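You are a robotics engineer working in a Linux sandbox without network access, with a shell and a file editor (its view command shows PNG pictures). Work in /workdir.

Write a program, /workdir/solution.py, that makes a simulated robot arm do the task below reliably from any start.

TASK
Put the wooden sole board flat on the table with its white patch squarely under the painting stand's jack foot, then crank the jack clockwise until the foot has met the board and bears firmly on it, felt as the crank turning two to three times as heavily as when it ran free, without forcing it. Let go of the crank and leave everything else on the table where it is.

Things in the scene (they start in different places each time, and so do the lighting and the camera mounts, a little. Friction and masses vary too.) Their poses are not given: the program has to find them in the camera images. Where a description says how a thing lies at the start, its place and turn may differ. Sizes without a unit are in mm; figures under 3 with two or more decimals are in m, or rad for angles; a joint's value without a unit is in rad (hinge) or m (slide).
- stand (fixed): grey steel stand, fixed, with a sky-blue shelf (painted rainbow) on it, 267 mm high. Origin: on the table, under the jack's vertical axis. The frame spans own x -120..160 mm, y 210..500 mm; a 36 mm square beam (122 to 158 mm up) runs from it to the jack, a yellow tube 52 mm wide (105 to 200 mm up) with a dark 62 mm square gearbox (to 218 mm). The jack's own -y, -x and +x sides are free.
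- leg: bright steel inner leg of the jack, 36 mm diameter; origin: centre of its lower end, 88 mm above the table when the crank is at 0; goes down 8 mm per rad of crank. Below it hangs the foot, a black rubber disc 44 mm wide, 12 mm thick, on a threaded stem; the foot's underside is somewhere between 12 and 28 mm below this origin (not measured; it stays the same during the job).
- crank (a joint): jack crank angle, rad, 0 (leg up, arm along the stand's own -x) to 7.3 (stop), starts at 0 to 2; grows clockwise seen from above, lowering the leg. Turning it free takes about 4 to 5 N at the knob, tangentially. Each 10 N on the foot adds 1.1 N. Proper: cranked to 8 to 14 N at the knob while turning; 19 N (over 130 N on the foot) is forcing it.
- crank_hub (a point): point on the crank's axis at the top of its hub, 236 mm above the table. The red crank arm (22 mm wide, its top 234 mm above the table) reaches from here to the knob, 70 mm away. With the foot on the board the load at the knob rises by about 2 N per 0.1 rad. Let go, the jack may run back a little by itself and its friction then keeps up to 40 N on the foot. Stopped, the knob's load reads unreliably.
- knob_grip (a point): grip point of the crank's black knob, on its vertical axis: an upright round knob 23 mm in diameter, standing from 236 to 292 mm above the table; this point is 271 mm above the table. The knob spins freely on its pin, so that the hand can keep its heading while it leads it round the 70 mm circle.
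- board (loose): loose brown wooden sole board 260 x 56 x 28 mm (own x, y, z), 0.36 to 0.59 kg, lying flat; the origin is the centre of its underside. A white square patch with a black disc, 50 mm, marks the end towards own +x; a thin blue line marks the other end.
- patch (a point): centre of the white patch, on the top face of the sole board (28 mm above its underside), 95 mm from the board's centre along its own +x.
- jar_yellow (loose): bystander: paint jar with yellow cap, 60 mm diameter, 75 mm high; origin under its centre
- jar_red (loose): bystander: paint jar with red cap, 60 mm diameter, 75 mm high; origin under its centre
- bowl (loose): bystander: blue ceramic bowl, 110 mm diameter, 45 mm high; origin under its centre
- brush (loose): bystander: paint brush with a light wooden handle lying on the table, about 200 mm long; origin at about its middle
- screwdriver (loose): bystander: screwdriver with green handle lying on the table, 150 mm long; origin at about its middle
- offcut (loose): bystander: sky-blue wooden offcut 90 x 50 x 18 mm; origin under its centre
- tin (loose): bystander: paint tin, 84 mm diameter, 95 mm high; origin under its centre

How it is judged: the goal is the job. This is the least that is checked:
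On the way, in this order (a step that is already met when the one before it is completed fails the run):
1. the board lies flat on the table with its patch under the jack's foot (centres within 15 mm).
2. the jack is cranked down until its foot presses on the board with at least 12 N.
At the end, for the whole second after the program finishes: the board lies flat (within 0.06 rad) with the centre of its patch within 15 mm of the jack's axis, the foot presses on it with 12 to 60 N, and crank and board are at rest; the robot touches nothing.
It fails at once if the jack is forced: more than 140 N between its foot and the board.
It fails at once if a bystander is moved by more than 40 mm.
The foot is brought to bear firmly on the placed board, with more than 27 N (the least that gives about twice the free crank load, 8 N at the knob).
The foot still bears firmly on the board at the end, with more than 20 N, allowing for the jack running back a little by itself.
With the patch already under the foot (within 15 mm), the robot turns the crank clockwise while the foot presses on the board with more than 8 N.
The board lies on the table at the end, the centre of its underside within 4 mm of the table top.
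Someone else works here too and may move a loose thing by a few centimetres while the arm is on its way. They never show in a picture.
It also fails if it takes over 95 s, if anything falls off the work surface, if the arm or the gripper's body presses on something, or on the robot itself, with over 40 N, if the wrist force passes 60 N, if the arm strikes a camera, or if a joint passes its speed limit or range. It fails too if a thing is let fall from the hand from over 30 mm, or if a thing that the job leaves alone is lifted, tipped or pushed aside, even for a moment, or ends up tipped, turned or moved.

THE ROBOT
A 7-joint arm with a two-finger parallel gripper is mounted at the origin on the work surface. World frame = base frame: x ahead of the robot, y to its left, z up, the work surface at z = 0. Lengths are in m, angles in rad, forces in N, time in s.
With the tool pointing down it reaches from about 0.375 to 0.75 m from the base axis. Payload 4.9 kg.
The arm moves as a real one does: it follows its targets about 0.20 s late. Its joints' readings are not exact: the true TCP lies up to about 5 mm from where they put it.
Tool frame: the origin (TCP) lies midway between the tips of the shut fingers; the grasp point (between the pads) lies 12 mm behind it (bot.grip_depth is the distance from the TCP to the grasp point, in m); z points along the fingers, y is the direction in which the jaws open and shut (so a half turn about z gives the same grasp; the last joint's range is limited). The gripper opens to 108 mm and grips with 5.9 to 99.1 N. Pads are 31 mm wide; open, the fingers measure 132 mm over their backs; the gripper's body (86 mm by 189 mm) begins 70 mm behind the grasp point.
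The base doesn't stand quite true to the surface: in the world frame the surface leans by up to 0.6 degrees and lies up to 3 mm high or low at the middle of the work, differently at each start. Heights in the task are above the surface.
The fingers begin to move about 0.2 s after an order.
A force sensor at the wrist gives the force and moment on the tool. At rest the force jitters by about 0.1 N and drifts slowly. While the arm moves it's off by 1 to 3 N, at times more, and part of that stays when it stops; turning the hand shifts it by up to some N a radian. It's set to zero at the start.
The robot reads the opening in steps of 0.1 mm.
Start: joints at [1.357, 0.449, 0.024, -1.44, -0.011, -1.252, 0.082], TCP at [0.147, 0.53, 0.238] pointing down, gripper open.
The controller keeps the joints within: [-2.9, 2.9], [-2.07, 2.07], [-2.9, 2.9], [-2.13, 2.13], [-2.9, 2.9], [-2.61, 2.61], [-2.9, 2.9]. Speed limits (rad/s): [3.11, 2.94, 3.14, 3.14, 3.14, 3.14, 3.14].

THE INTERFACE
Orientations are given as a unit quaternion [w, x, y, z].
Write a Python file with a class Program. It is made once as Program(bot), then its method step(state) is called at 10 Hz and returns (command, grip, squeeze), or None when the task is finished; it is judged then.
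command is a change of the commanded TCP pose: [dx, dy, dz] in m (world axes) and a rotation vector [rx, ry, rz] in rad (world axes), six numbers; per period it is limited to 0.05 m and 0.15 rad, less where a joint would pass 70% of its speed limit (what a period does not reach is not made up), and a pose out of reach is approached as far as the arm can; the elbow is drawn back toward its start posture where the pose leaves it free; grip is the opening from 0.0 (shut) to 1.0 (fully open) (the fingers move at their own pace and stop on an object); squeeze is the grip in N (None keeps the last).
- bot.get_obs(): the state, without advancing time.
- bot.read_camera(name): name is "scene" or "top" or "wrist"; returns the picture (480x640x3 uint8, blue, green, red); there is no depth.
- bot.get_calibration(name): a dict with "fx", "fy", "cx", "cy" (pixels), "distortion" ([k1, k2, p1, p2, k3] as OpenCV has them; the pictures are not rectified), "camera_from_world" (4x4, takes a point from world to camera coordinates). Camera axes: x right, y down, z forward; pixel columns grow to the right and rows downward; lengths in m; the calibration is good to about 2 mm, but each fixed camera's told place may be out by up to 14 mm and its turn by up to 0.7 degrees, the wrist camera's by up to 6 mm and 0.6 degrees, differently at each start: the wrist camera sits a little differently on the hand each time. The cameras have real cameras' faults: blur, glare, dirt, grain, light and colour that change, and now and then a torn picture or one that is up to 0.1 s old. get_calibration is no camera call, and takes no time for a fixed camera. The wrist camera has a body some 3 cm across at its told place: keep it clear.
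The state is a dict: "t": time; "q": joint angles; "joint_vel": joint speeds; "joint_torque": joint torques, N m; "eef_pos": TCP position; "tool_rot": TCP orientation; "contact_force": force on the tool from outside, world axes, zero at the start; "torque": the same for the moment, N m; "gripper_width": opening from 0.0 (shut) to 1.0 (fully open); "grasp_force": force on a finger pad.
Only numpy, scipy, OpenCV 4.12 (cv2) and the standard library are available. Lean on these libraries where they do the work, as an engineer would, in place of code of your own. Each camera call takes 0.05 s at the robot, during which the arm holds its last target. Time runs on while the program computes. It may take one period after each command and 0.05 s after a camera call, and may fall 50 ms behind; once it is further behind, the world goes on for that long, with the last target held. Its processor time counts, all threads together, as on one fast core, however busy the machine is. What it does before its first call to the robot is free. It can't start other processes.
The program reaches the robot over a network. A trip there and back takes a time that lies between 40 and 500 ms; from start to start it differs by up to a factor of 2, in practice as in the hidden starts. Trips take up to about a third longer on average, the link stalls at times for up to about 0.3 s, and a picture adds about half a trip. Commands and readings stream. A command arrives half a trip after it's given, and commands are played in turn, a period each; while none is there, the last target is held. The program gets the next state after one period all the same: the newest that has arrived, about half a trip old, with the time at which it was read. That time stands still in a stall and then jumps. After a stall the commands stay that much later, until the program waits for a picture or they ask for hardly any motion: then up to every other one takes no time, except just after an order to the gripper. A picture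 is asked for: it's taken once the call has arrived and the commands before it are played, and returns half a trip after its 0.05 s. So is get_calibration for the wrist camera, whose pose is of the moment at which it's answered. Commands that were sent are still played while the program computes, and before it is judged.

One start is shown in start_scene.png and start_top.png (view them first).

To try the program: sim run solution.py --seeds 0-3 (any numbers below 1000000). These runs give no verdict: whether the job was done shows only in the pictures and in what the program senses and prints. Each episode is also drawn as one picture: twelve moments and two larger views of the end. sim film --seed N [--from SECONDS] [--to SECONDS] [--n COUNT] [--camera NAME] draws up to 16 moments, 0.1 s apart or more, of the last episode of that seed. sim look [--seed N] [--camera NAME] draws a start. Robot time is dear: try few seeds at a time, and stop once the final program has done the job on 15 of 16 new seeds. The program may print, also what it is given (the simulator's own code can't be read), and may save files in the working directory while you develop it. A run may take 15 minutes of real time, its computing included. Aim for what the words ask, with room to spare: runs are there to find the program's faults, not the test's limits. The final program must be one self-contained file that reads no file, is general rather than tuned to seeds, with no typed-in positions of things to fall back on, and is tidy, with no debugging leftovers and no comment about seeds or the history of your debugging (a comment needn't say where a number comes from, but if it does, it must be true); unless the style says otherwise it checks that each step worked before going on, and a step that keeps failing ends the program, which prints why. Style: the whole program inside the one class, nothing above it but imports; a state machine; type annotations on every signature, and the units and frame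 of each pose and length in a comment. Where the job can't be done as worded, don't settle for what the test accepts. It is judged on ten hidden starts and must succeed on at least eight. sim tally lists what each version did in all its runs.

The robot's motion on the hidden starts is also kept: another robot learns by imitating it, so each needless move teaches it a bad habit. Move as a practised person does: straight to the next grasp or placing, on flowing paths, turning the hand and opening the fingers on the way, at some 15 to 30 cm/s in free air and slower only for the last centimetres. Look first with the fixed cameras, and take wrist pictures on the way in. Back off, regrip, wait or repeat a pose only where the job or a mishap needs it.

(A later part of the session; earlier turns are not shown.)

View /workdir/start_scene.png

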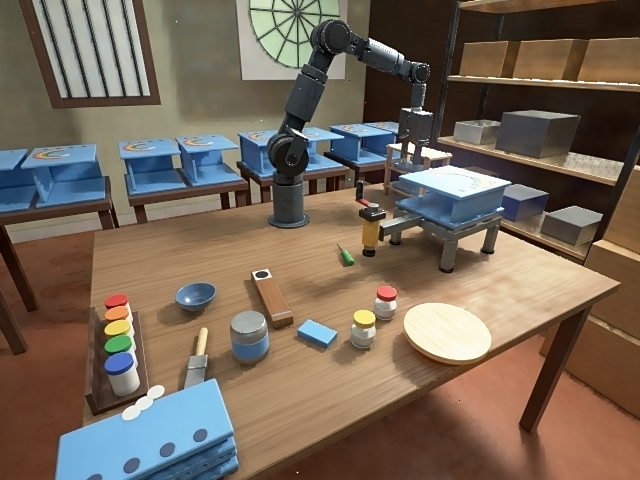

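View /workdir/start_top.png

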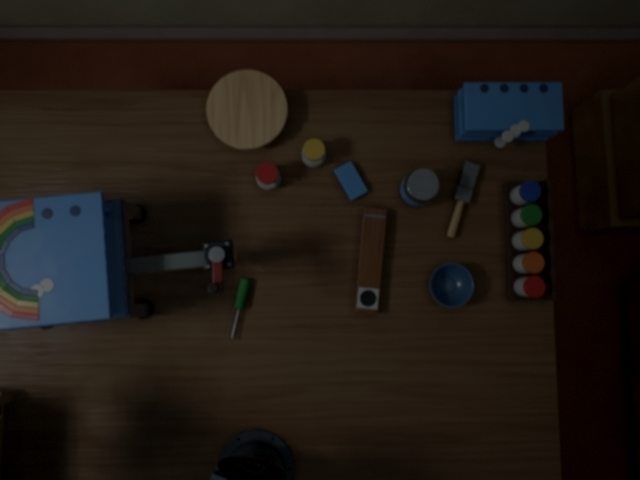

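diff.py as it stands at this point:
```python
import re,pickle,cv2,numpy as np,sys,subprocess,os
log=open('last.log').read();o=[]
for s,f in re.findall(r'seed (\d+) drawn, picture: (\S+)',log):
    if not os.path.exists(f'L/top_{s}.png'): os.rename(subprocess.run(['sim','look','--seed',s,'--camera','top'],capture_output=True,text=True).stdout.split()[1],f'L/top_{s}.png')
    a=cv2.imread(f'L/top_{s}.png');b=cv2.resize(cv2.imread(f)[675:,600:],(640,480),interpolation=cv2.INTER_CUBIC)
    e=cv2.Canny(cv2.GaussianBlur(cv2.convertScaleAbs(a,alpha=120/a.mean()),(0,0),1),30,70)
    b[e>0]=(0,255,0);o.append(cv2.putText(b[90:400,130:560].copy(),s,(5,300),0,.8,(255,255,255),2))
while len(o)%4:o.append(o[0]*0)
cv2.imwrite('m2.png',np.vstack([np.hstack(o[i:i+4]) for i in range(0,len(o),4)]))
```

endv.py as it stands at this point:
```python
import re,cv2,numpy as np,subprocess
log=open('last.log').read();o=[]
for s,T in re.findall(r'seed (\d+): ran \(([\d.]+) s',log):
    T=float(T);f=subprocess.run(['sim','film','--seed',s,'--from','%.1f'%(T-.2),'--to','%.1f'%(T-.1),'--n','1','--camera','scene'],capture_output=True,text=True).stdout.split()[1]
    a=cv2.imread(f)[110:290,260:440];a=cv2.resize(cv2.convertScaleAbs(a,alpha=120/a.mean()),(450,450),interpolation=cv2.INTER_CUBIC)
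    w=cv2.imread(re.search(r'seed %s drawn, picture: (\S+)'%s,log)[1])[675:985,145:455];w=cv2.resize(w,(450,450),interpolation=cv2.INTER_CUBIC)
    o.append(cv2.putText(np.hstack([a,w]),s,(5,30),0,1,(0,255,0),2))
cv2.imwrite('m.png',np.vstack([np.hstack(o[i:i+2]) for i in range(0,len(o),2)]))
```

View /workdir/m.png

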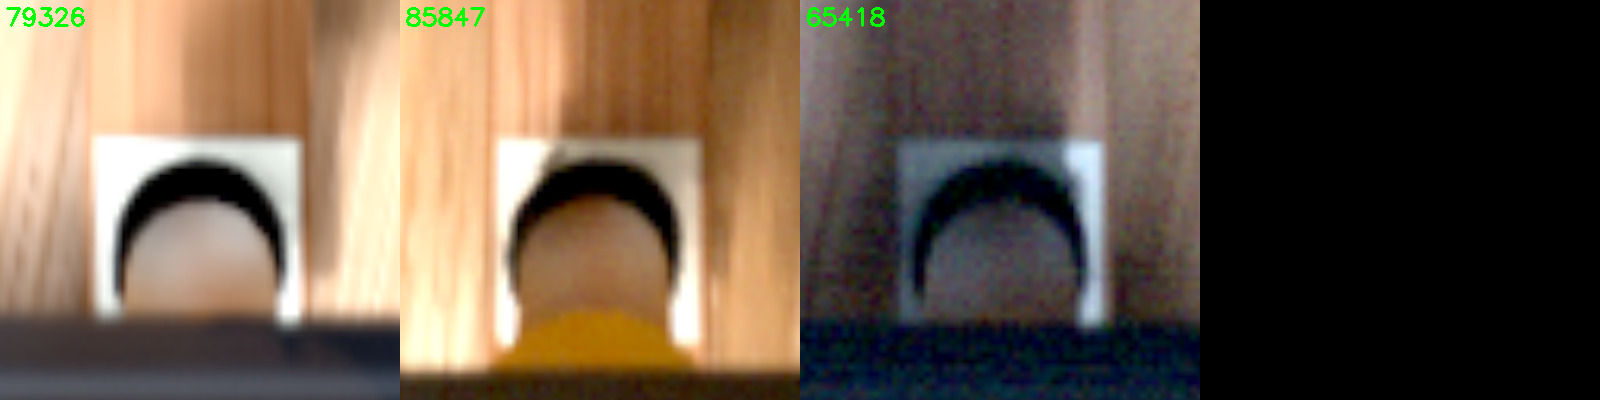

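```bash
cd /workdir && sim run solution.py --seeds 3000-3007 | tee last.log | grep -v drawn; python3 diff.py; python3 endv.py
```

```text
seed 3000: ran (29.97 s, 0.33 s of it while the program computed)
  peaks (forces smoothed over 0.04 s; joint_speed as a share of its limit): {'wrist_N': 12.96, 'joint_speed': 0.3}; upsets: ['board was moved 17 mm at 5.6 s']
  printed:
    Knob load: 3.5 N running free, 8.8 N on the board.
seed 3001: ran (25.95 s, 0.36 s of it while the program computed)
  peaks (forces smoothed over 0.04 s; joint_speed as a share of its limit): {'wrist_N': 9.37, 'joint_speed': 0.36}
  printed:
    Knob load: 3.4 N running free, 8.6 N on the board.
seed 3002: ran (25.11 s, 0.38 s of it while the program computed)
  peaks (forces smoothed over 0.04 s; joint_speed as a share of its limit): {'wrist_N': 11.84, 'joint_speed': 0.39}
  printed:
    Knob load: 4.1 N running free, 9.7 N on the board.
seed 3003: ran (28.47 s, 0.36 s of it while the program computed)
  peaks (forces smoothed over 0.04 s; joint_speed as a share of its limit): {'wrist_N': 14.63, 'joint_speed': 0.39}
  printed:
    Knob load: 3.7 N running free, 9.2 N on the board.
seed 3004: ran (31.18 s, 0.35 s of it while the program computed)
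  peaks (forces smoothed over 0.04 s; joint_speed as a share of its limit): {'wrist_N': 13.51, 'joint_speed': 0.38}
  printed:
    Knob load: 3.9 N running free, 9.2 N on the board.
seed 3005: ran (24.88 s, 0.38 s of it while the program computed)
  peaks (forces smoothed over 0.04 s; joint_speed as a share of its limit): {'wrist_N': 25.23, 'joint_speed': 0.33}; upsets: ['board was moved 35 mm at 5.7 s']
  printed:
    Knob load: 3.8 N running free, 9.3 N on the board.
seed 3006: ran (30.08 s, 0.35 s of it while the program computed)
  peaks (forces smoothed over 0.04 s; joint_speed as a share of its limit): {'wrist_N': 10.22, 'joint_speed': 0.39}; upsets: ['board was moved 27 mm at 6.0 s']
  printed:
    Knob load: 3.4 N running free, 8.7 N on the board.
seed 3007: ran (26.95 s, 0.38 s of it while the program computed)
  peaks (forces smoothed over 0.04 s; joint_speed as a share of its limit): {'wrist_N': 12.05, 'joint_speed': 0.36}; upsets: ['board was moved 22 mm at 5.7 s']
  printed:
    Knob load: 3.7 N running free, 9.3 N on the board.
8 run
```

View /workdir/m.png

View /workdir/m2.png

```bash
cd /workdir && grep drawn last.log | head -8; cat endv.py
```

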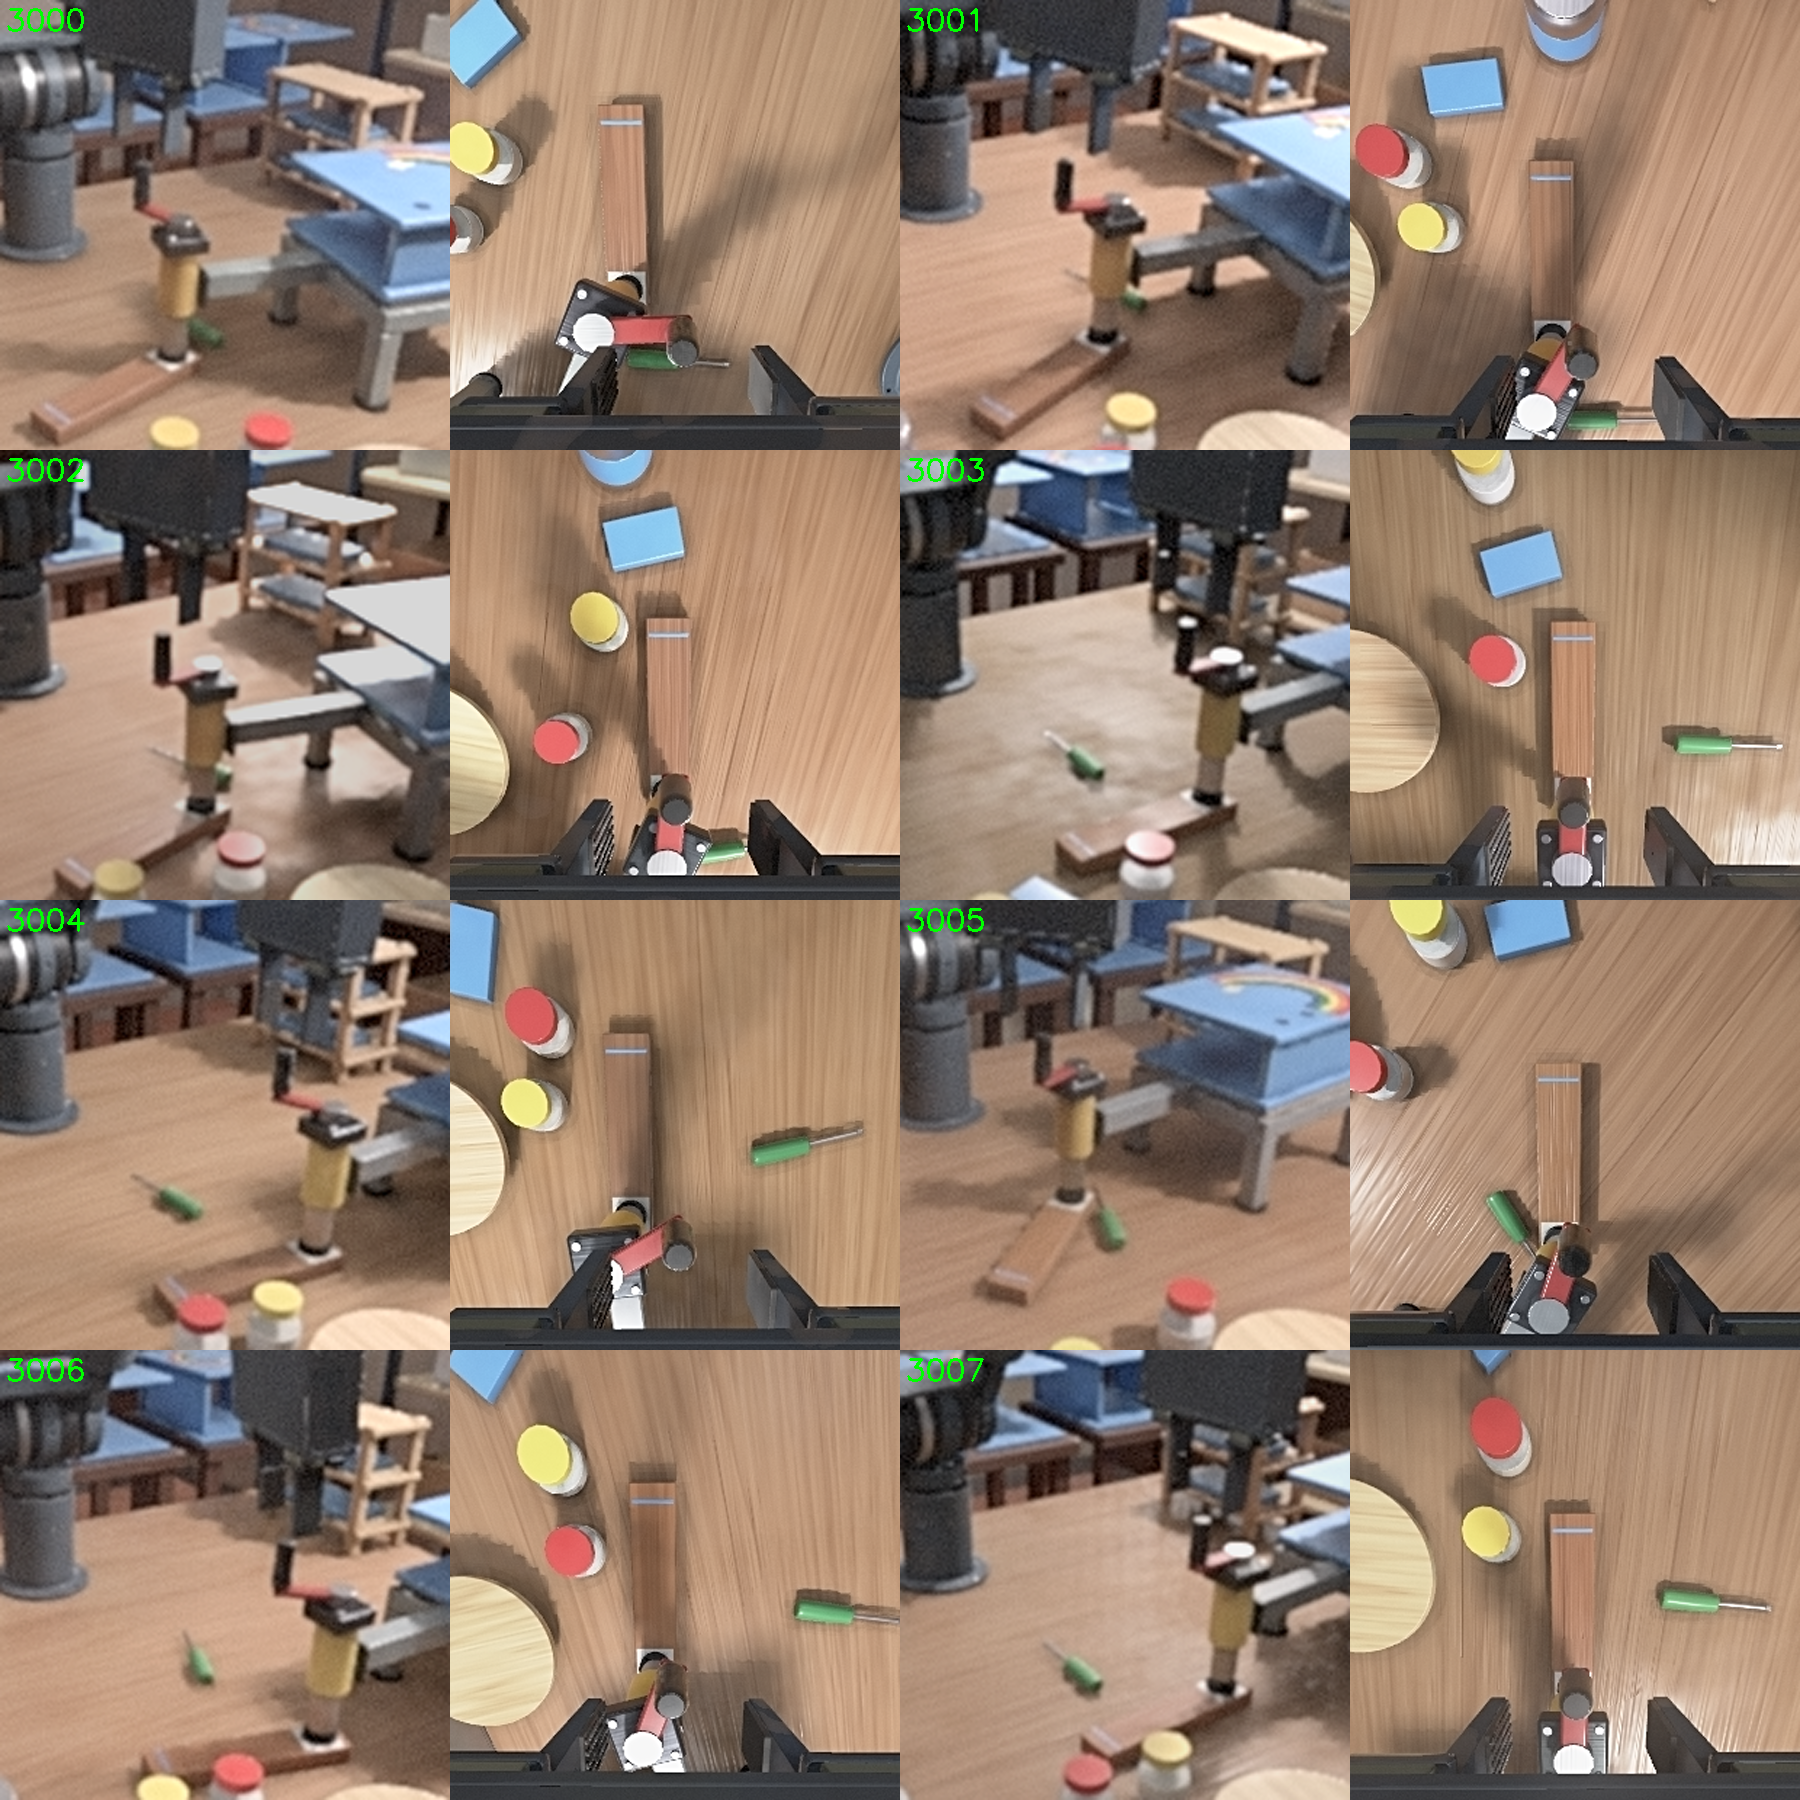

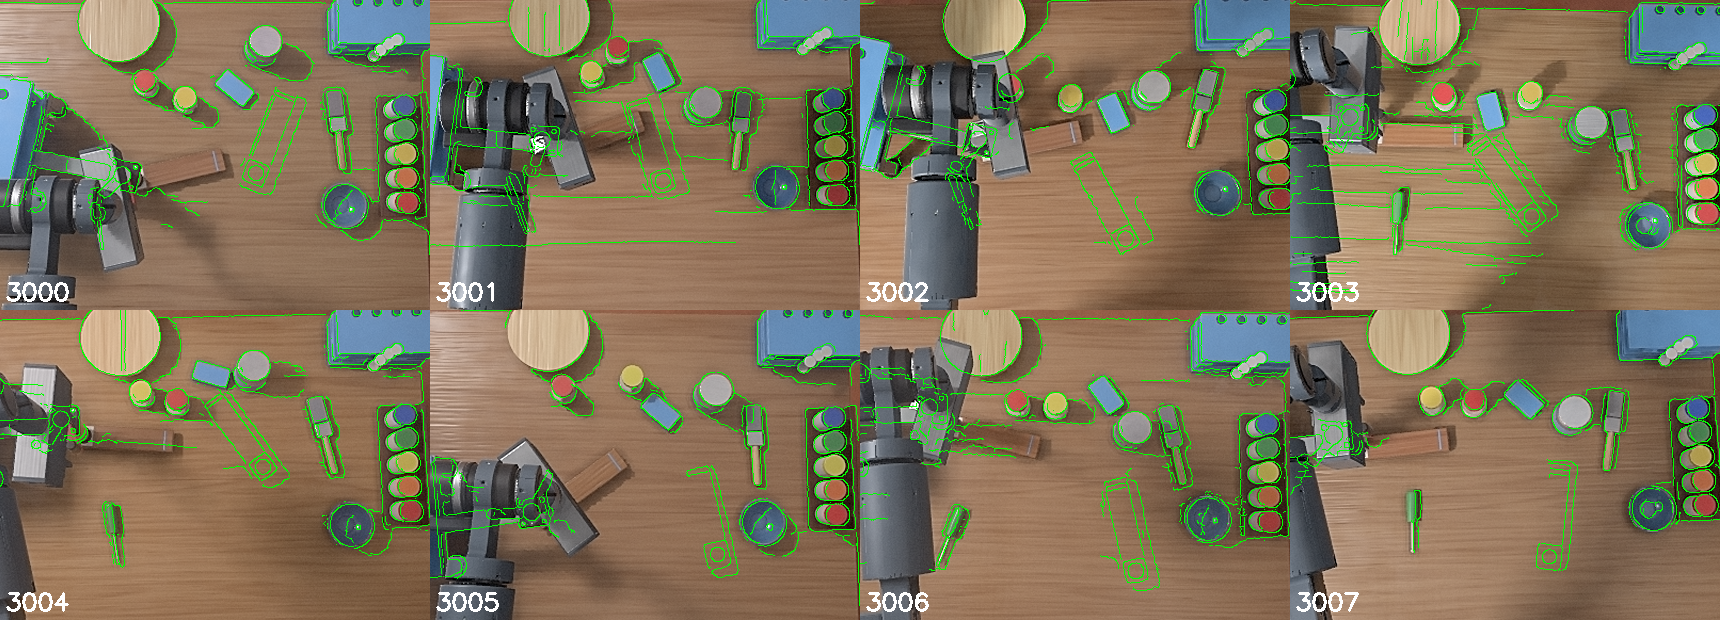

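```text
seed 3000 drawn, picture: /workdir/pics/film_50_3000.png
seed 3001 drawn, picture: /workdir/pics/film_50_3001.png
seed 3002 drawn, picture: /workdir/pics/film_50_3002.png
seed 3003 drawn, picture: /workdir/pics/film_50_3003.png
seed 3004 drawn, picture: /workdir/pics/film_50_3004.png
seed 3005 drawn, picture: /workdir/pics/film_50_3005.png
seed 3006 drawn, picture: /workdir/pics/film_50_3006.png
seed 3007 drawn, picture: /workdir/pics/film_50_3007.png
import re,cv2,numpy as np,subprocess
log=open('last.log').read();o=[]
for s,T in re.findall(r'seed (\d+): ran \(([\d.]+) s',log):
    T=float(T);f=subprocess.run(['sim','film','--seed',s,'--from','%.1f'%(T-.2),'--to','%.1f'%(T-.1),'--n','1','--camera','scene'],capture_output=True,text=True).stdout.split()[1]
    a=cv2.imread(f)[110:290,260:440];a=cv2.resize(cv2.convertScaleAbs(a,alpha=120/a.mean()),(450,450),interpolation=cv2.INTER_CUBIC)
    w=cv2.imread(re.search(r'seed %s drawn, picture: (\S+)'%s,log)[1])[675:985,145:455];w=cv2.resize(w,(450,450),interpolation=cv2.INTER_CUBIC)
    o.append(cv2.putText(np.hstack([a,w]),s,(5,30),0,1,(0,255,0),2))
cv2.imwrite('m.png',np.vstack([np.hstack(o[i:i+2]) for i in range(0,len(o),2)]))
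```

```bash
cd /workdir && sim tally | tail -3; sim film --seed 3005 --from 8 --to 15.5 --n 16 --camera scene
```

```text
version 10, dev2.py: 1 runs, on seeds 2003; peak wrist force 1 N, highest fall 0 mm, largest shift of a thing to be left alone 0 mm
version 11, dev.py: 3 runs, on seeds 2002-2004; peak wrist force 16 N, highest fall 0 mm, largest shift of a thing to be left alone 0 mm
version 12, solution.py as it stands: 8 runs, on seeds 3000-3007; peak wrist force 25 N, highest fall 0 mm, largest shift of a thing to be left alone 0 mm
picture: /workdir/pics/part_20_3005.png
```

View /workdir/pics/part_20_3005.png

```bash
cd /workdir && cp last.log a3000.log; sim run solution.py --seeds 3008-3015 | tee last.log | grep -v drawn; python3 diff.py; python3 endv.py; sim tally | tail -1
```

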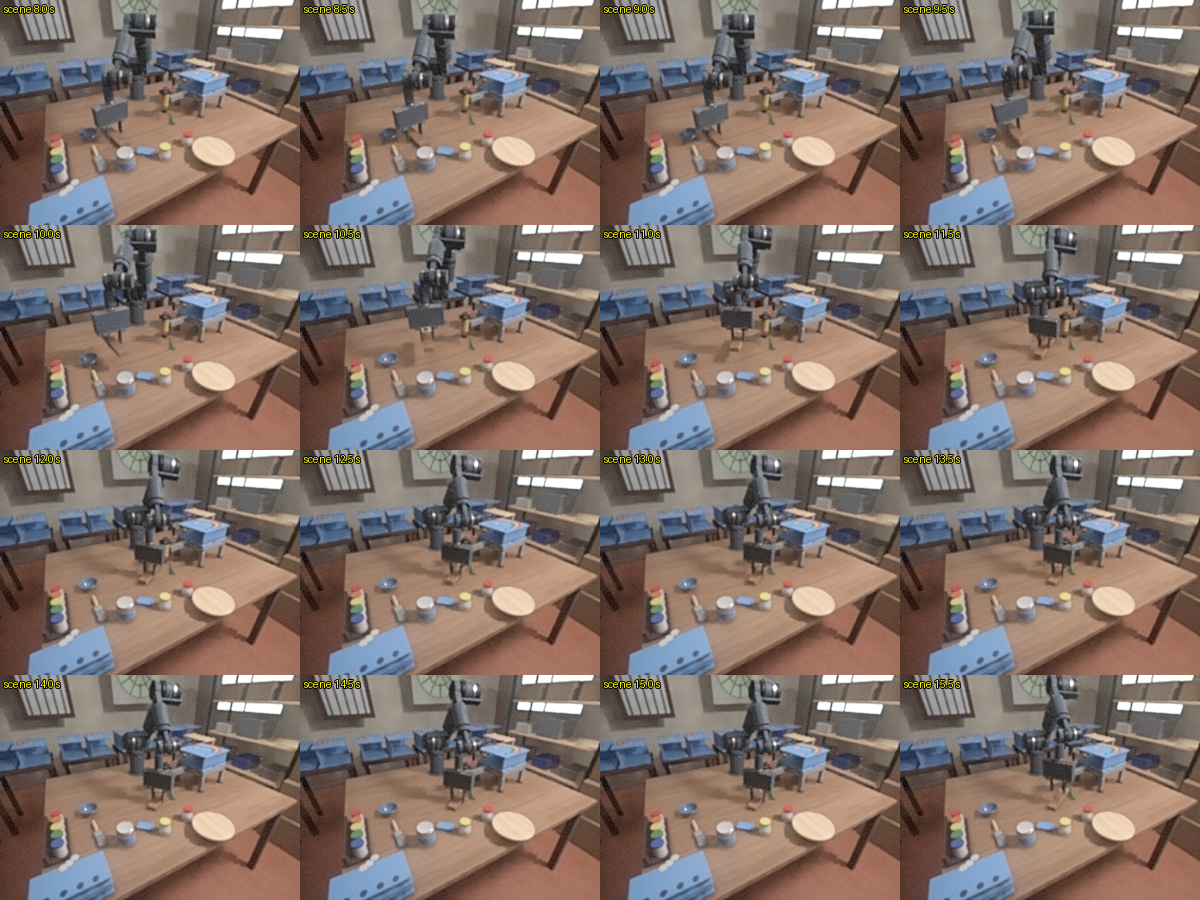

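```text
seed 3008: ran (25.75 s, 0.35 s of it while the program computed)
  peaks (forces smoothed over 0.04 s; joint_speed as a share of its limit): {'wrist_N': 10.09, 'joint_speed': 0.35}; upsets: ['board was moved 26 mm at 5.2 s']
  printed:
    Knob load: 3.4 N running free, 8.9 N on the board.
seed 3009: ran (25.4 s, 0.38 s of it while the program computed)
  peaks (forces smoothed over 0.04 s; joint_speed as a share of its limit): {'wrist_N': 9.74, 'joint_speed': 0.4}; upsets: ['board was moved 21 mm at 5.0 s']
  printed:
    Knob load: 3.6 N running free, 8.9 N on the board.
seed 3010: ran (30.82 s, 0.41 s of it while the program computed)
  peaks (forces smoothed over 0.04 s; joint_speed as a share of its limit): {'wrist_N': 10.62, 'joint_speed': 0.38}; upsets: ['board was moved 18 mm at 5.2 s']
  printed:
    Knob load: 3.6 N running free, 9.2 N on the board.
seed 3011: ran (31.18 s, 0.43 s of it while the program computed)
  peaks (forces smoothed over 0.04 s; joint_speed as a share of its limit): {'wrist_N': 12.77, 'joint_speed': 0.38}; upsets: ['board was moved 27 mm at 5.4 s']
  printed:
    Knob load: 4.0 N running free, 10.0 N on the board.
seed 3012: ran (26.38 s, 0.33 s of it while the program computed)
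  peaks (forces smoothed over 0.04 s; joint_speed as a share of its limit): {'wrist_N': 13.97, 'joint_speed': 0.36}
  printed:
    Knob load: 3.7 N running free, 9.3 N on the board.
seed 3013: ran (29.86 s, 0.37 s of it while the program computed)
  peaks (forces smoothed over 0.04 s; joint_speed as a share of its limit): {'wrist_N': 16.79, 'joint_speed': 0.31}
  printed:
    Knob load: 3.6 N running free, 9.3 N on the board.
seed 3014: ran (24.68 s, 0.38 s of it while the program computed)
  peaks (forces smoothed over 0.04 s; joint_speed as a share of its limit): {'wrist_N': 23.64, 'joint_speed': 0.31}; upsets: ['board was moved 22 mm at 4.6 s']
  printed:
    Knob load: 3.3 N running free, 8.7 N on the board.
seed 3015: ran (24.39 s, 0.35 s of it while the program computed)
  peaks (forces smoothed over 0.04 s; joint_speed as a share of its limit): {'wrist_N': 13.66, 'joint_speed': 0.35}; upsets: ['board was moved 17 mm at 5.1 s']
  printed:
    Knob load: 4.1 N running free, 9.6 N on the board.
8 run
version 12, solution.py as it stands: 16 runs, on seeds 3000-3015; peak wrist force 25 N, highest fall 0 mm, largest shift of a thing to be left alone 0 mm
```

View /workdir/m.png

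View /workdir/m2.png

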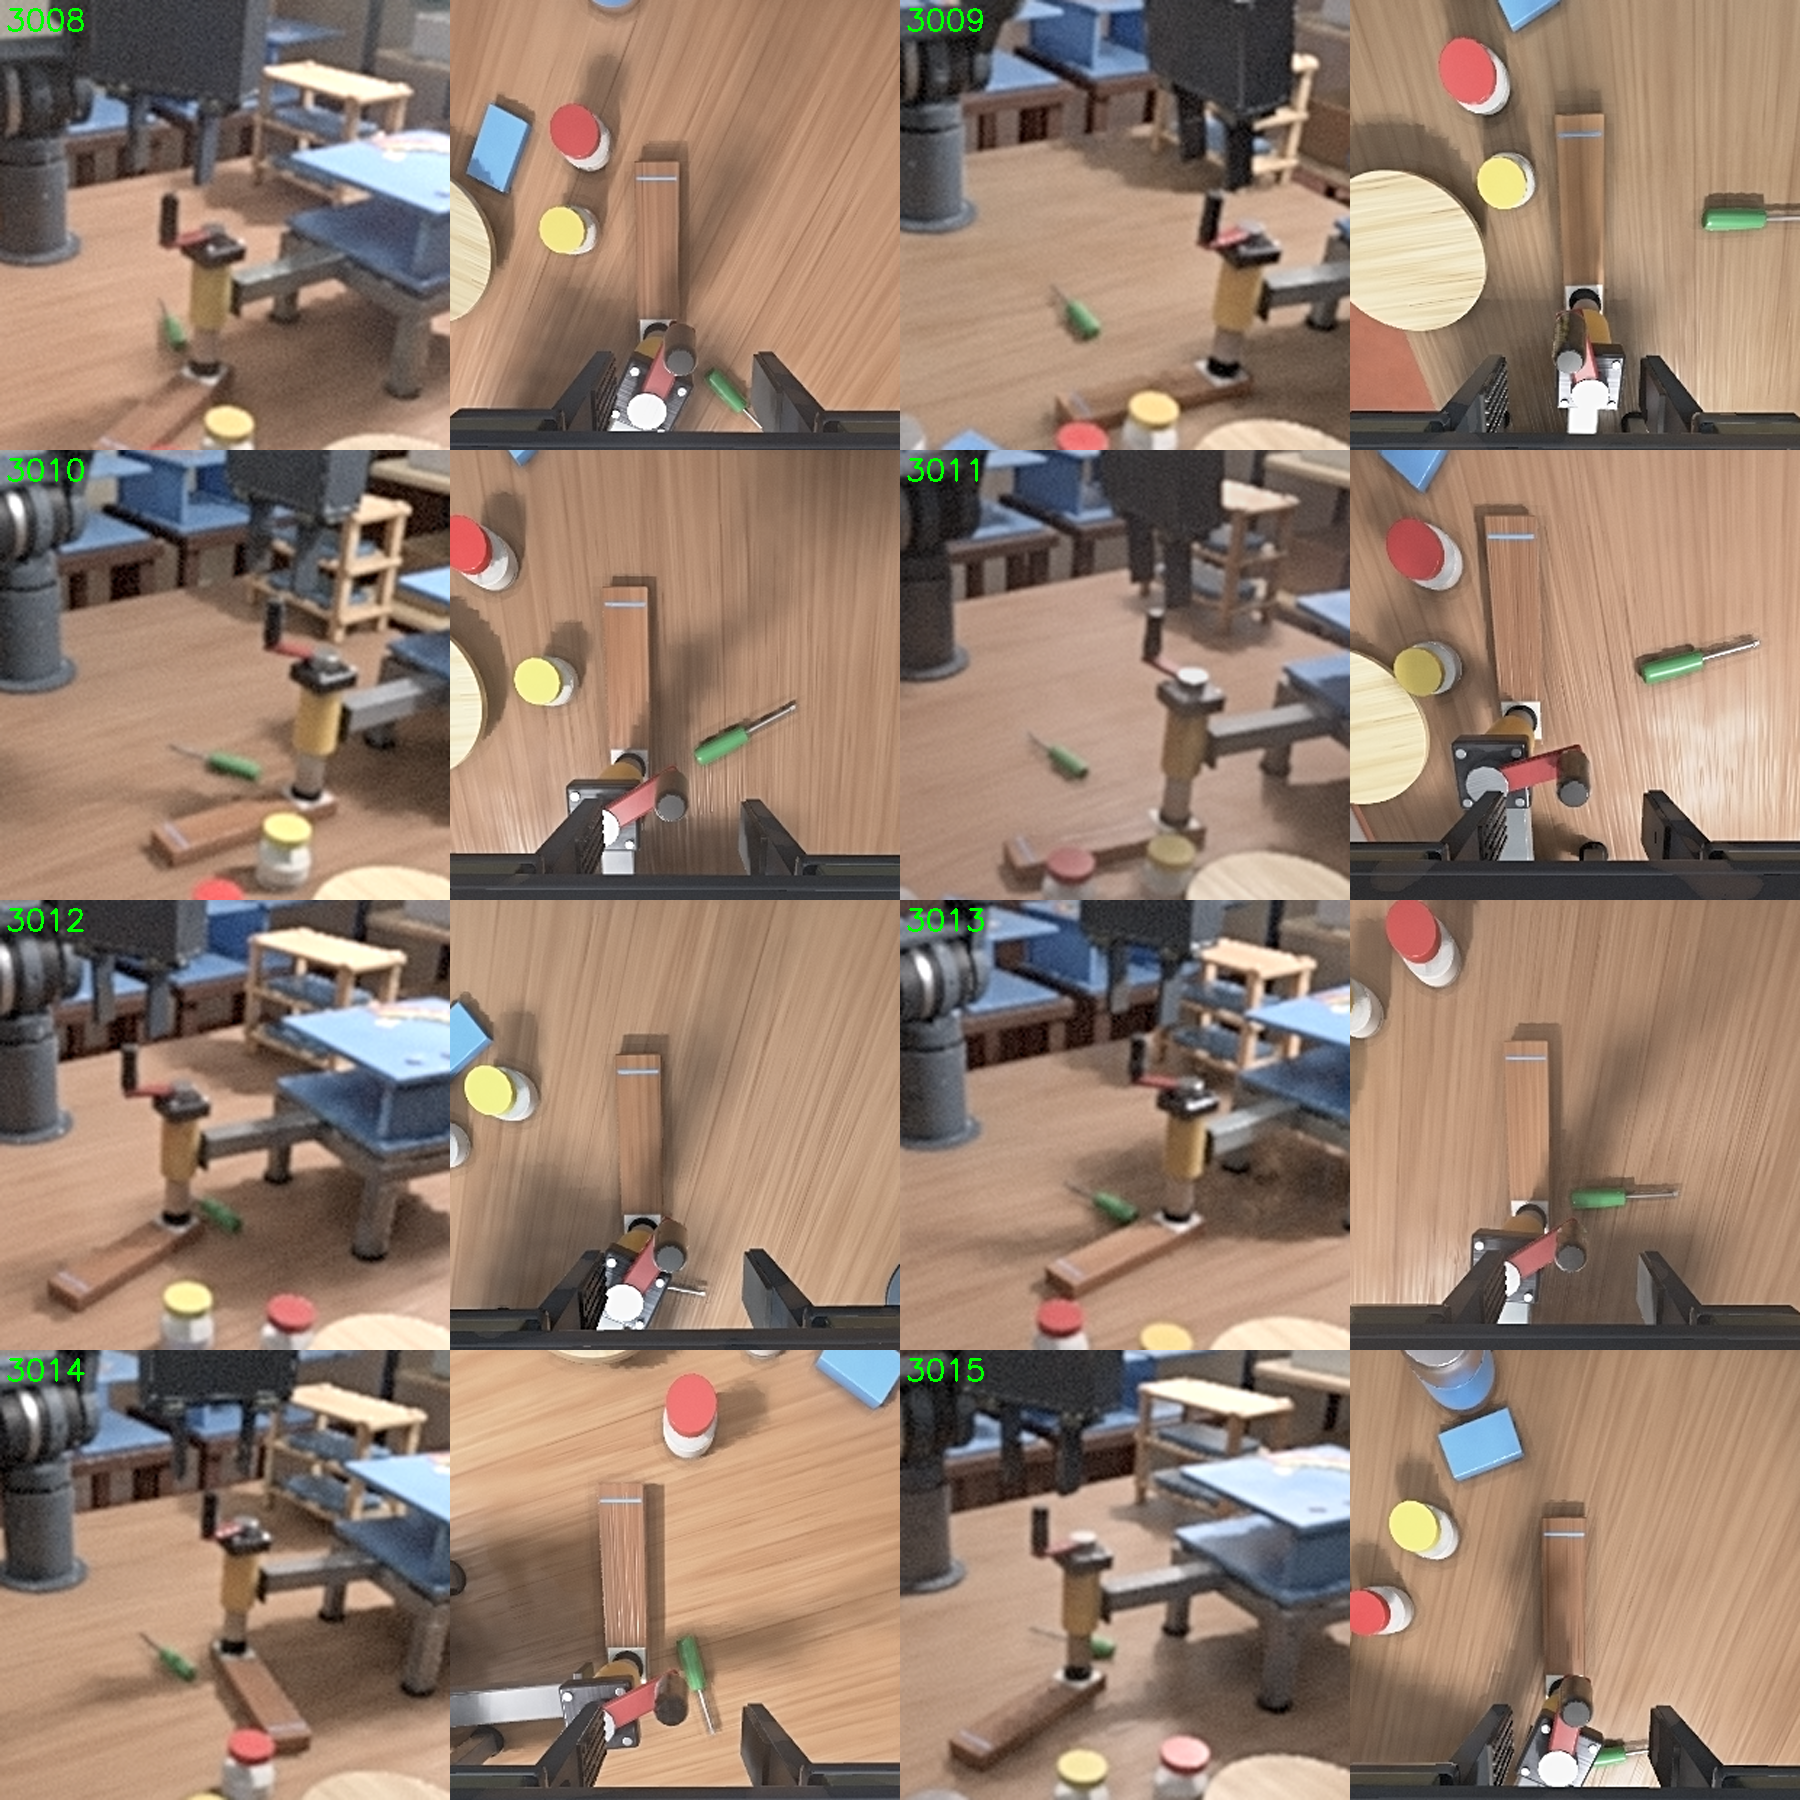

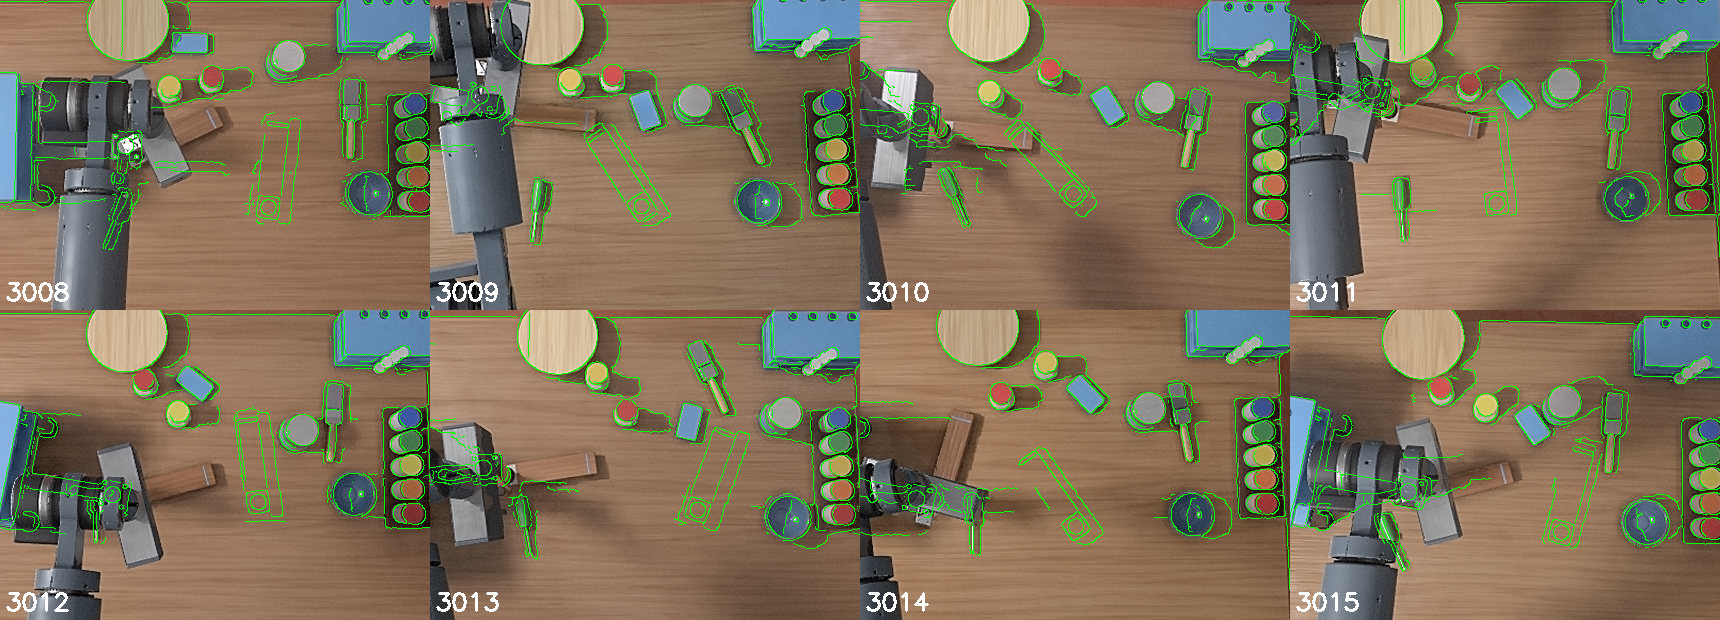

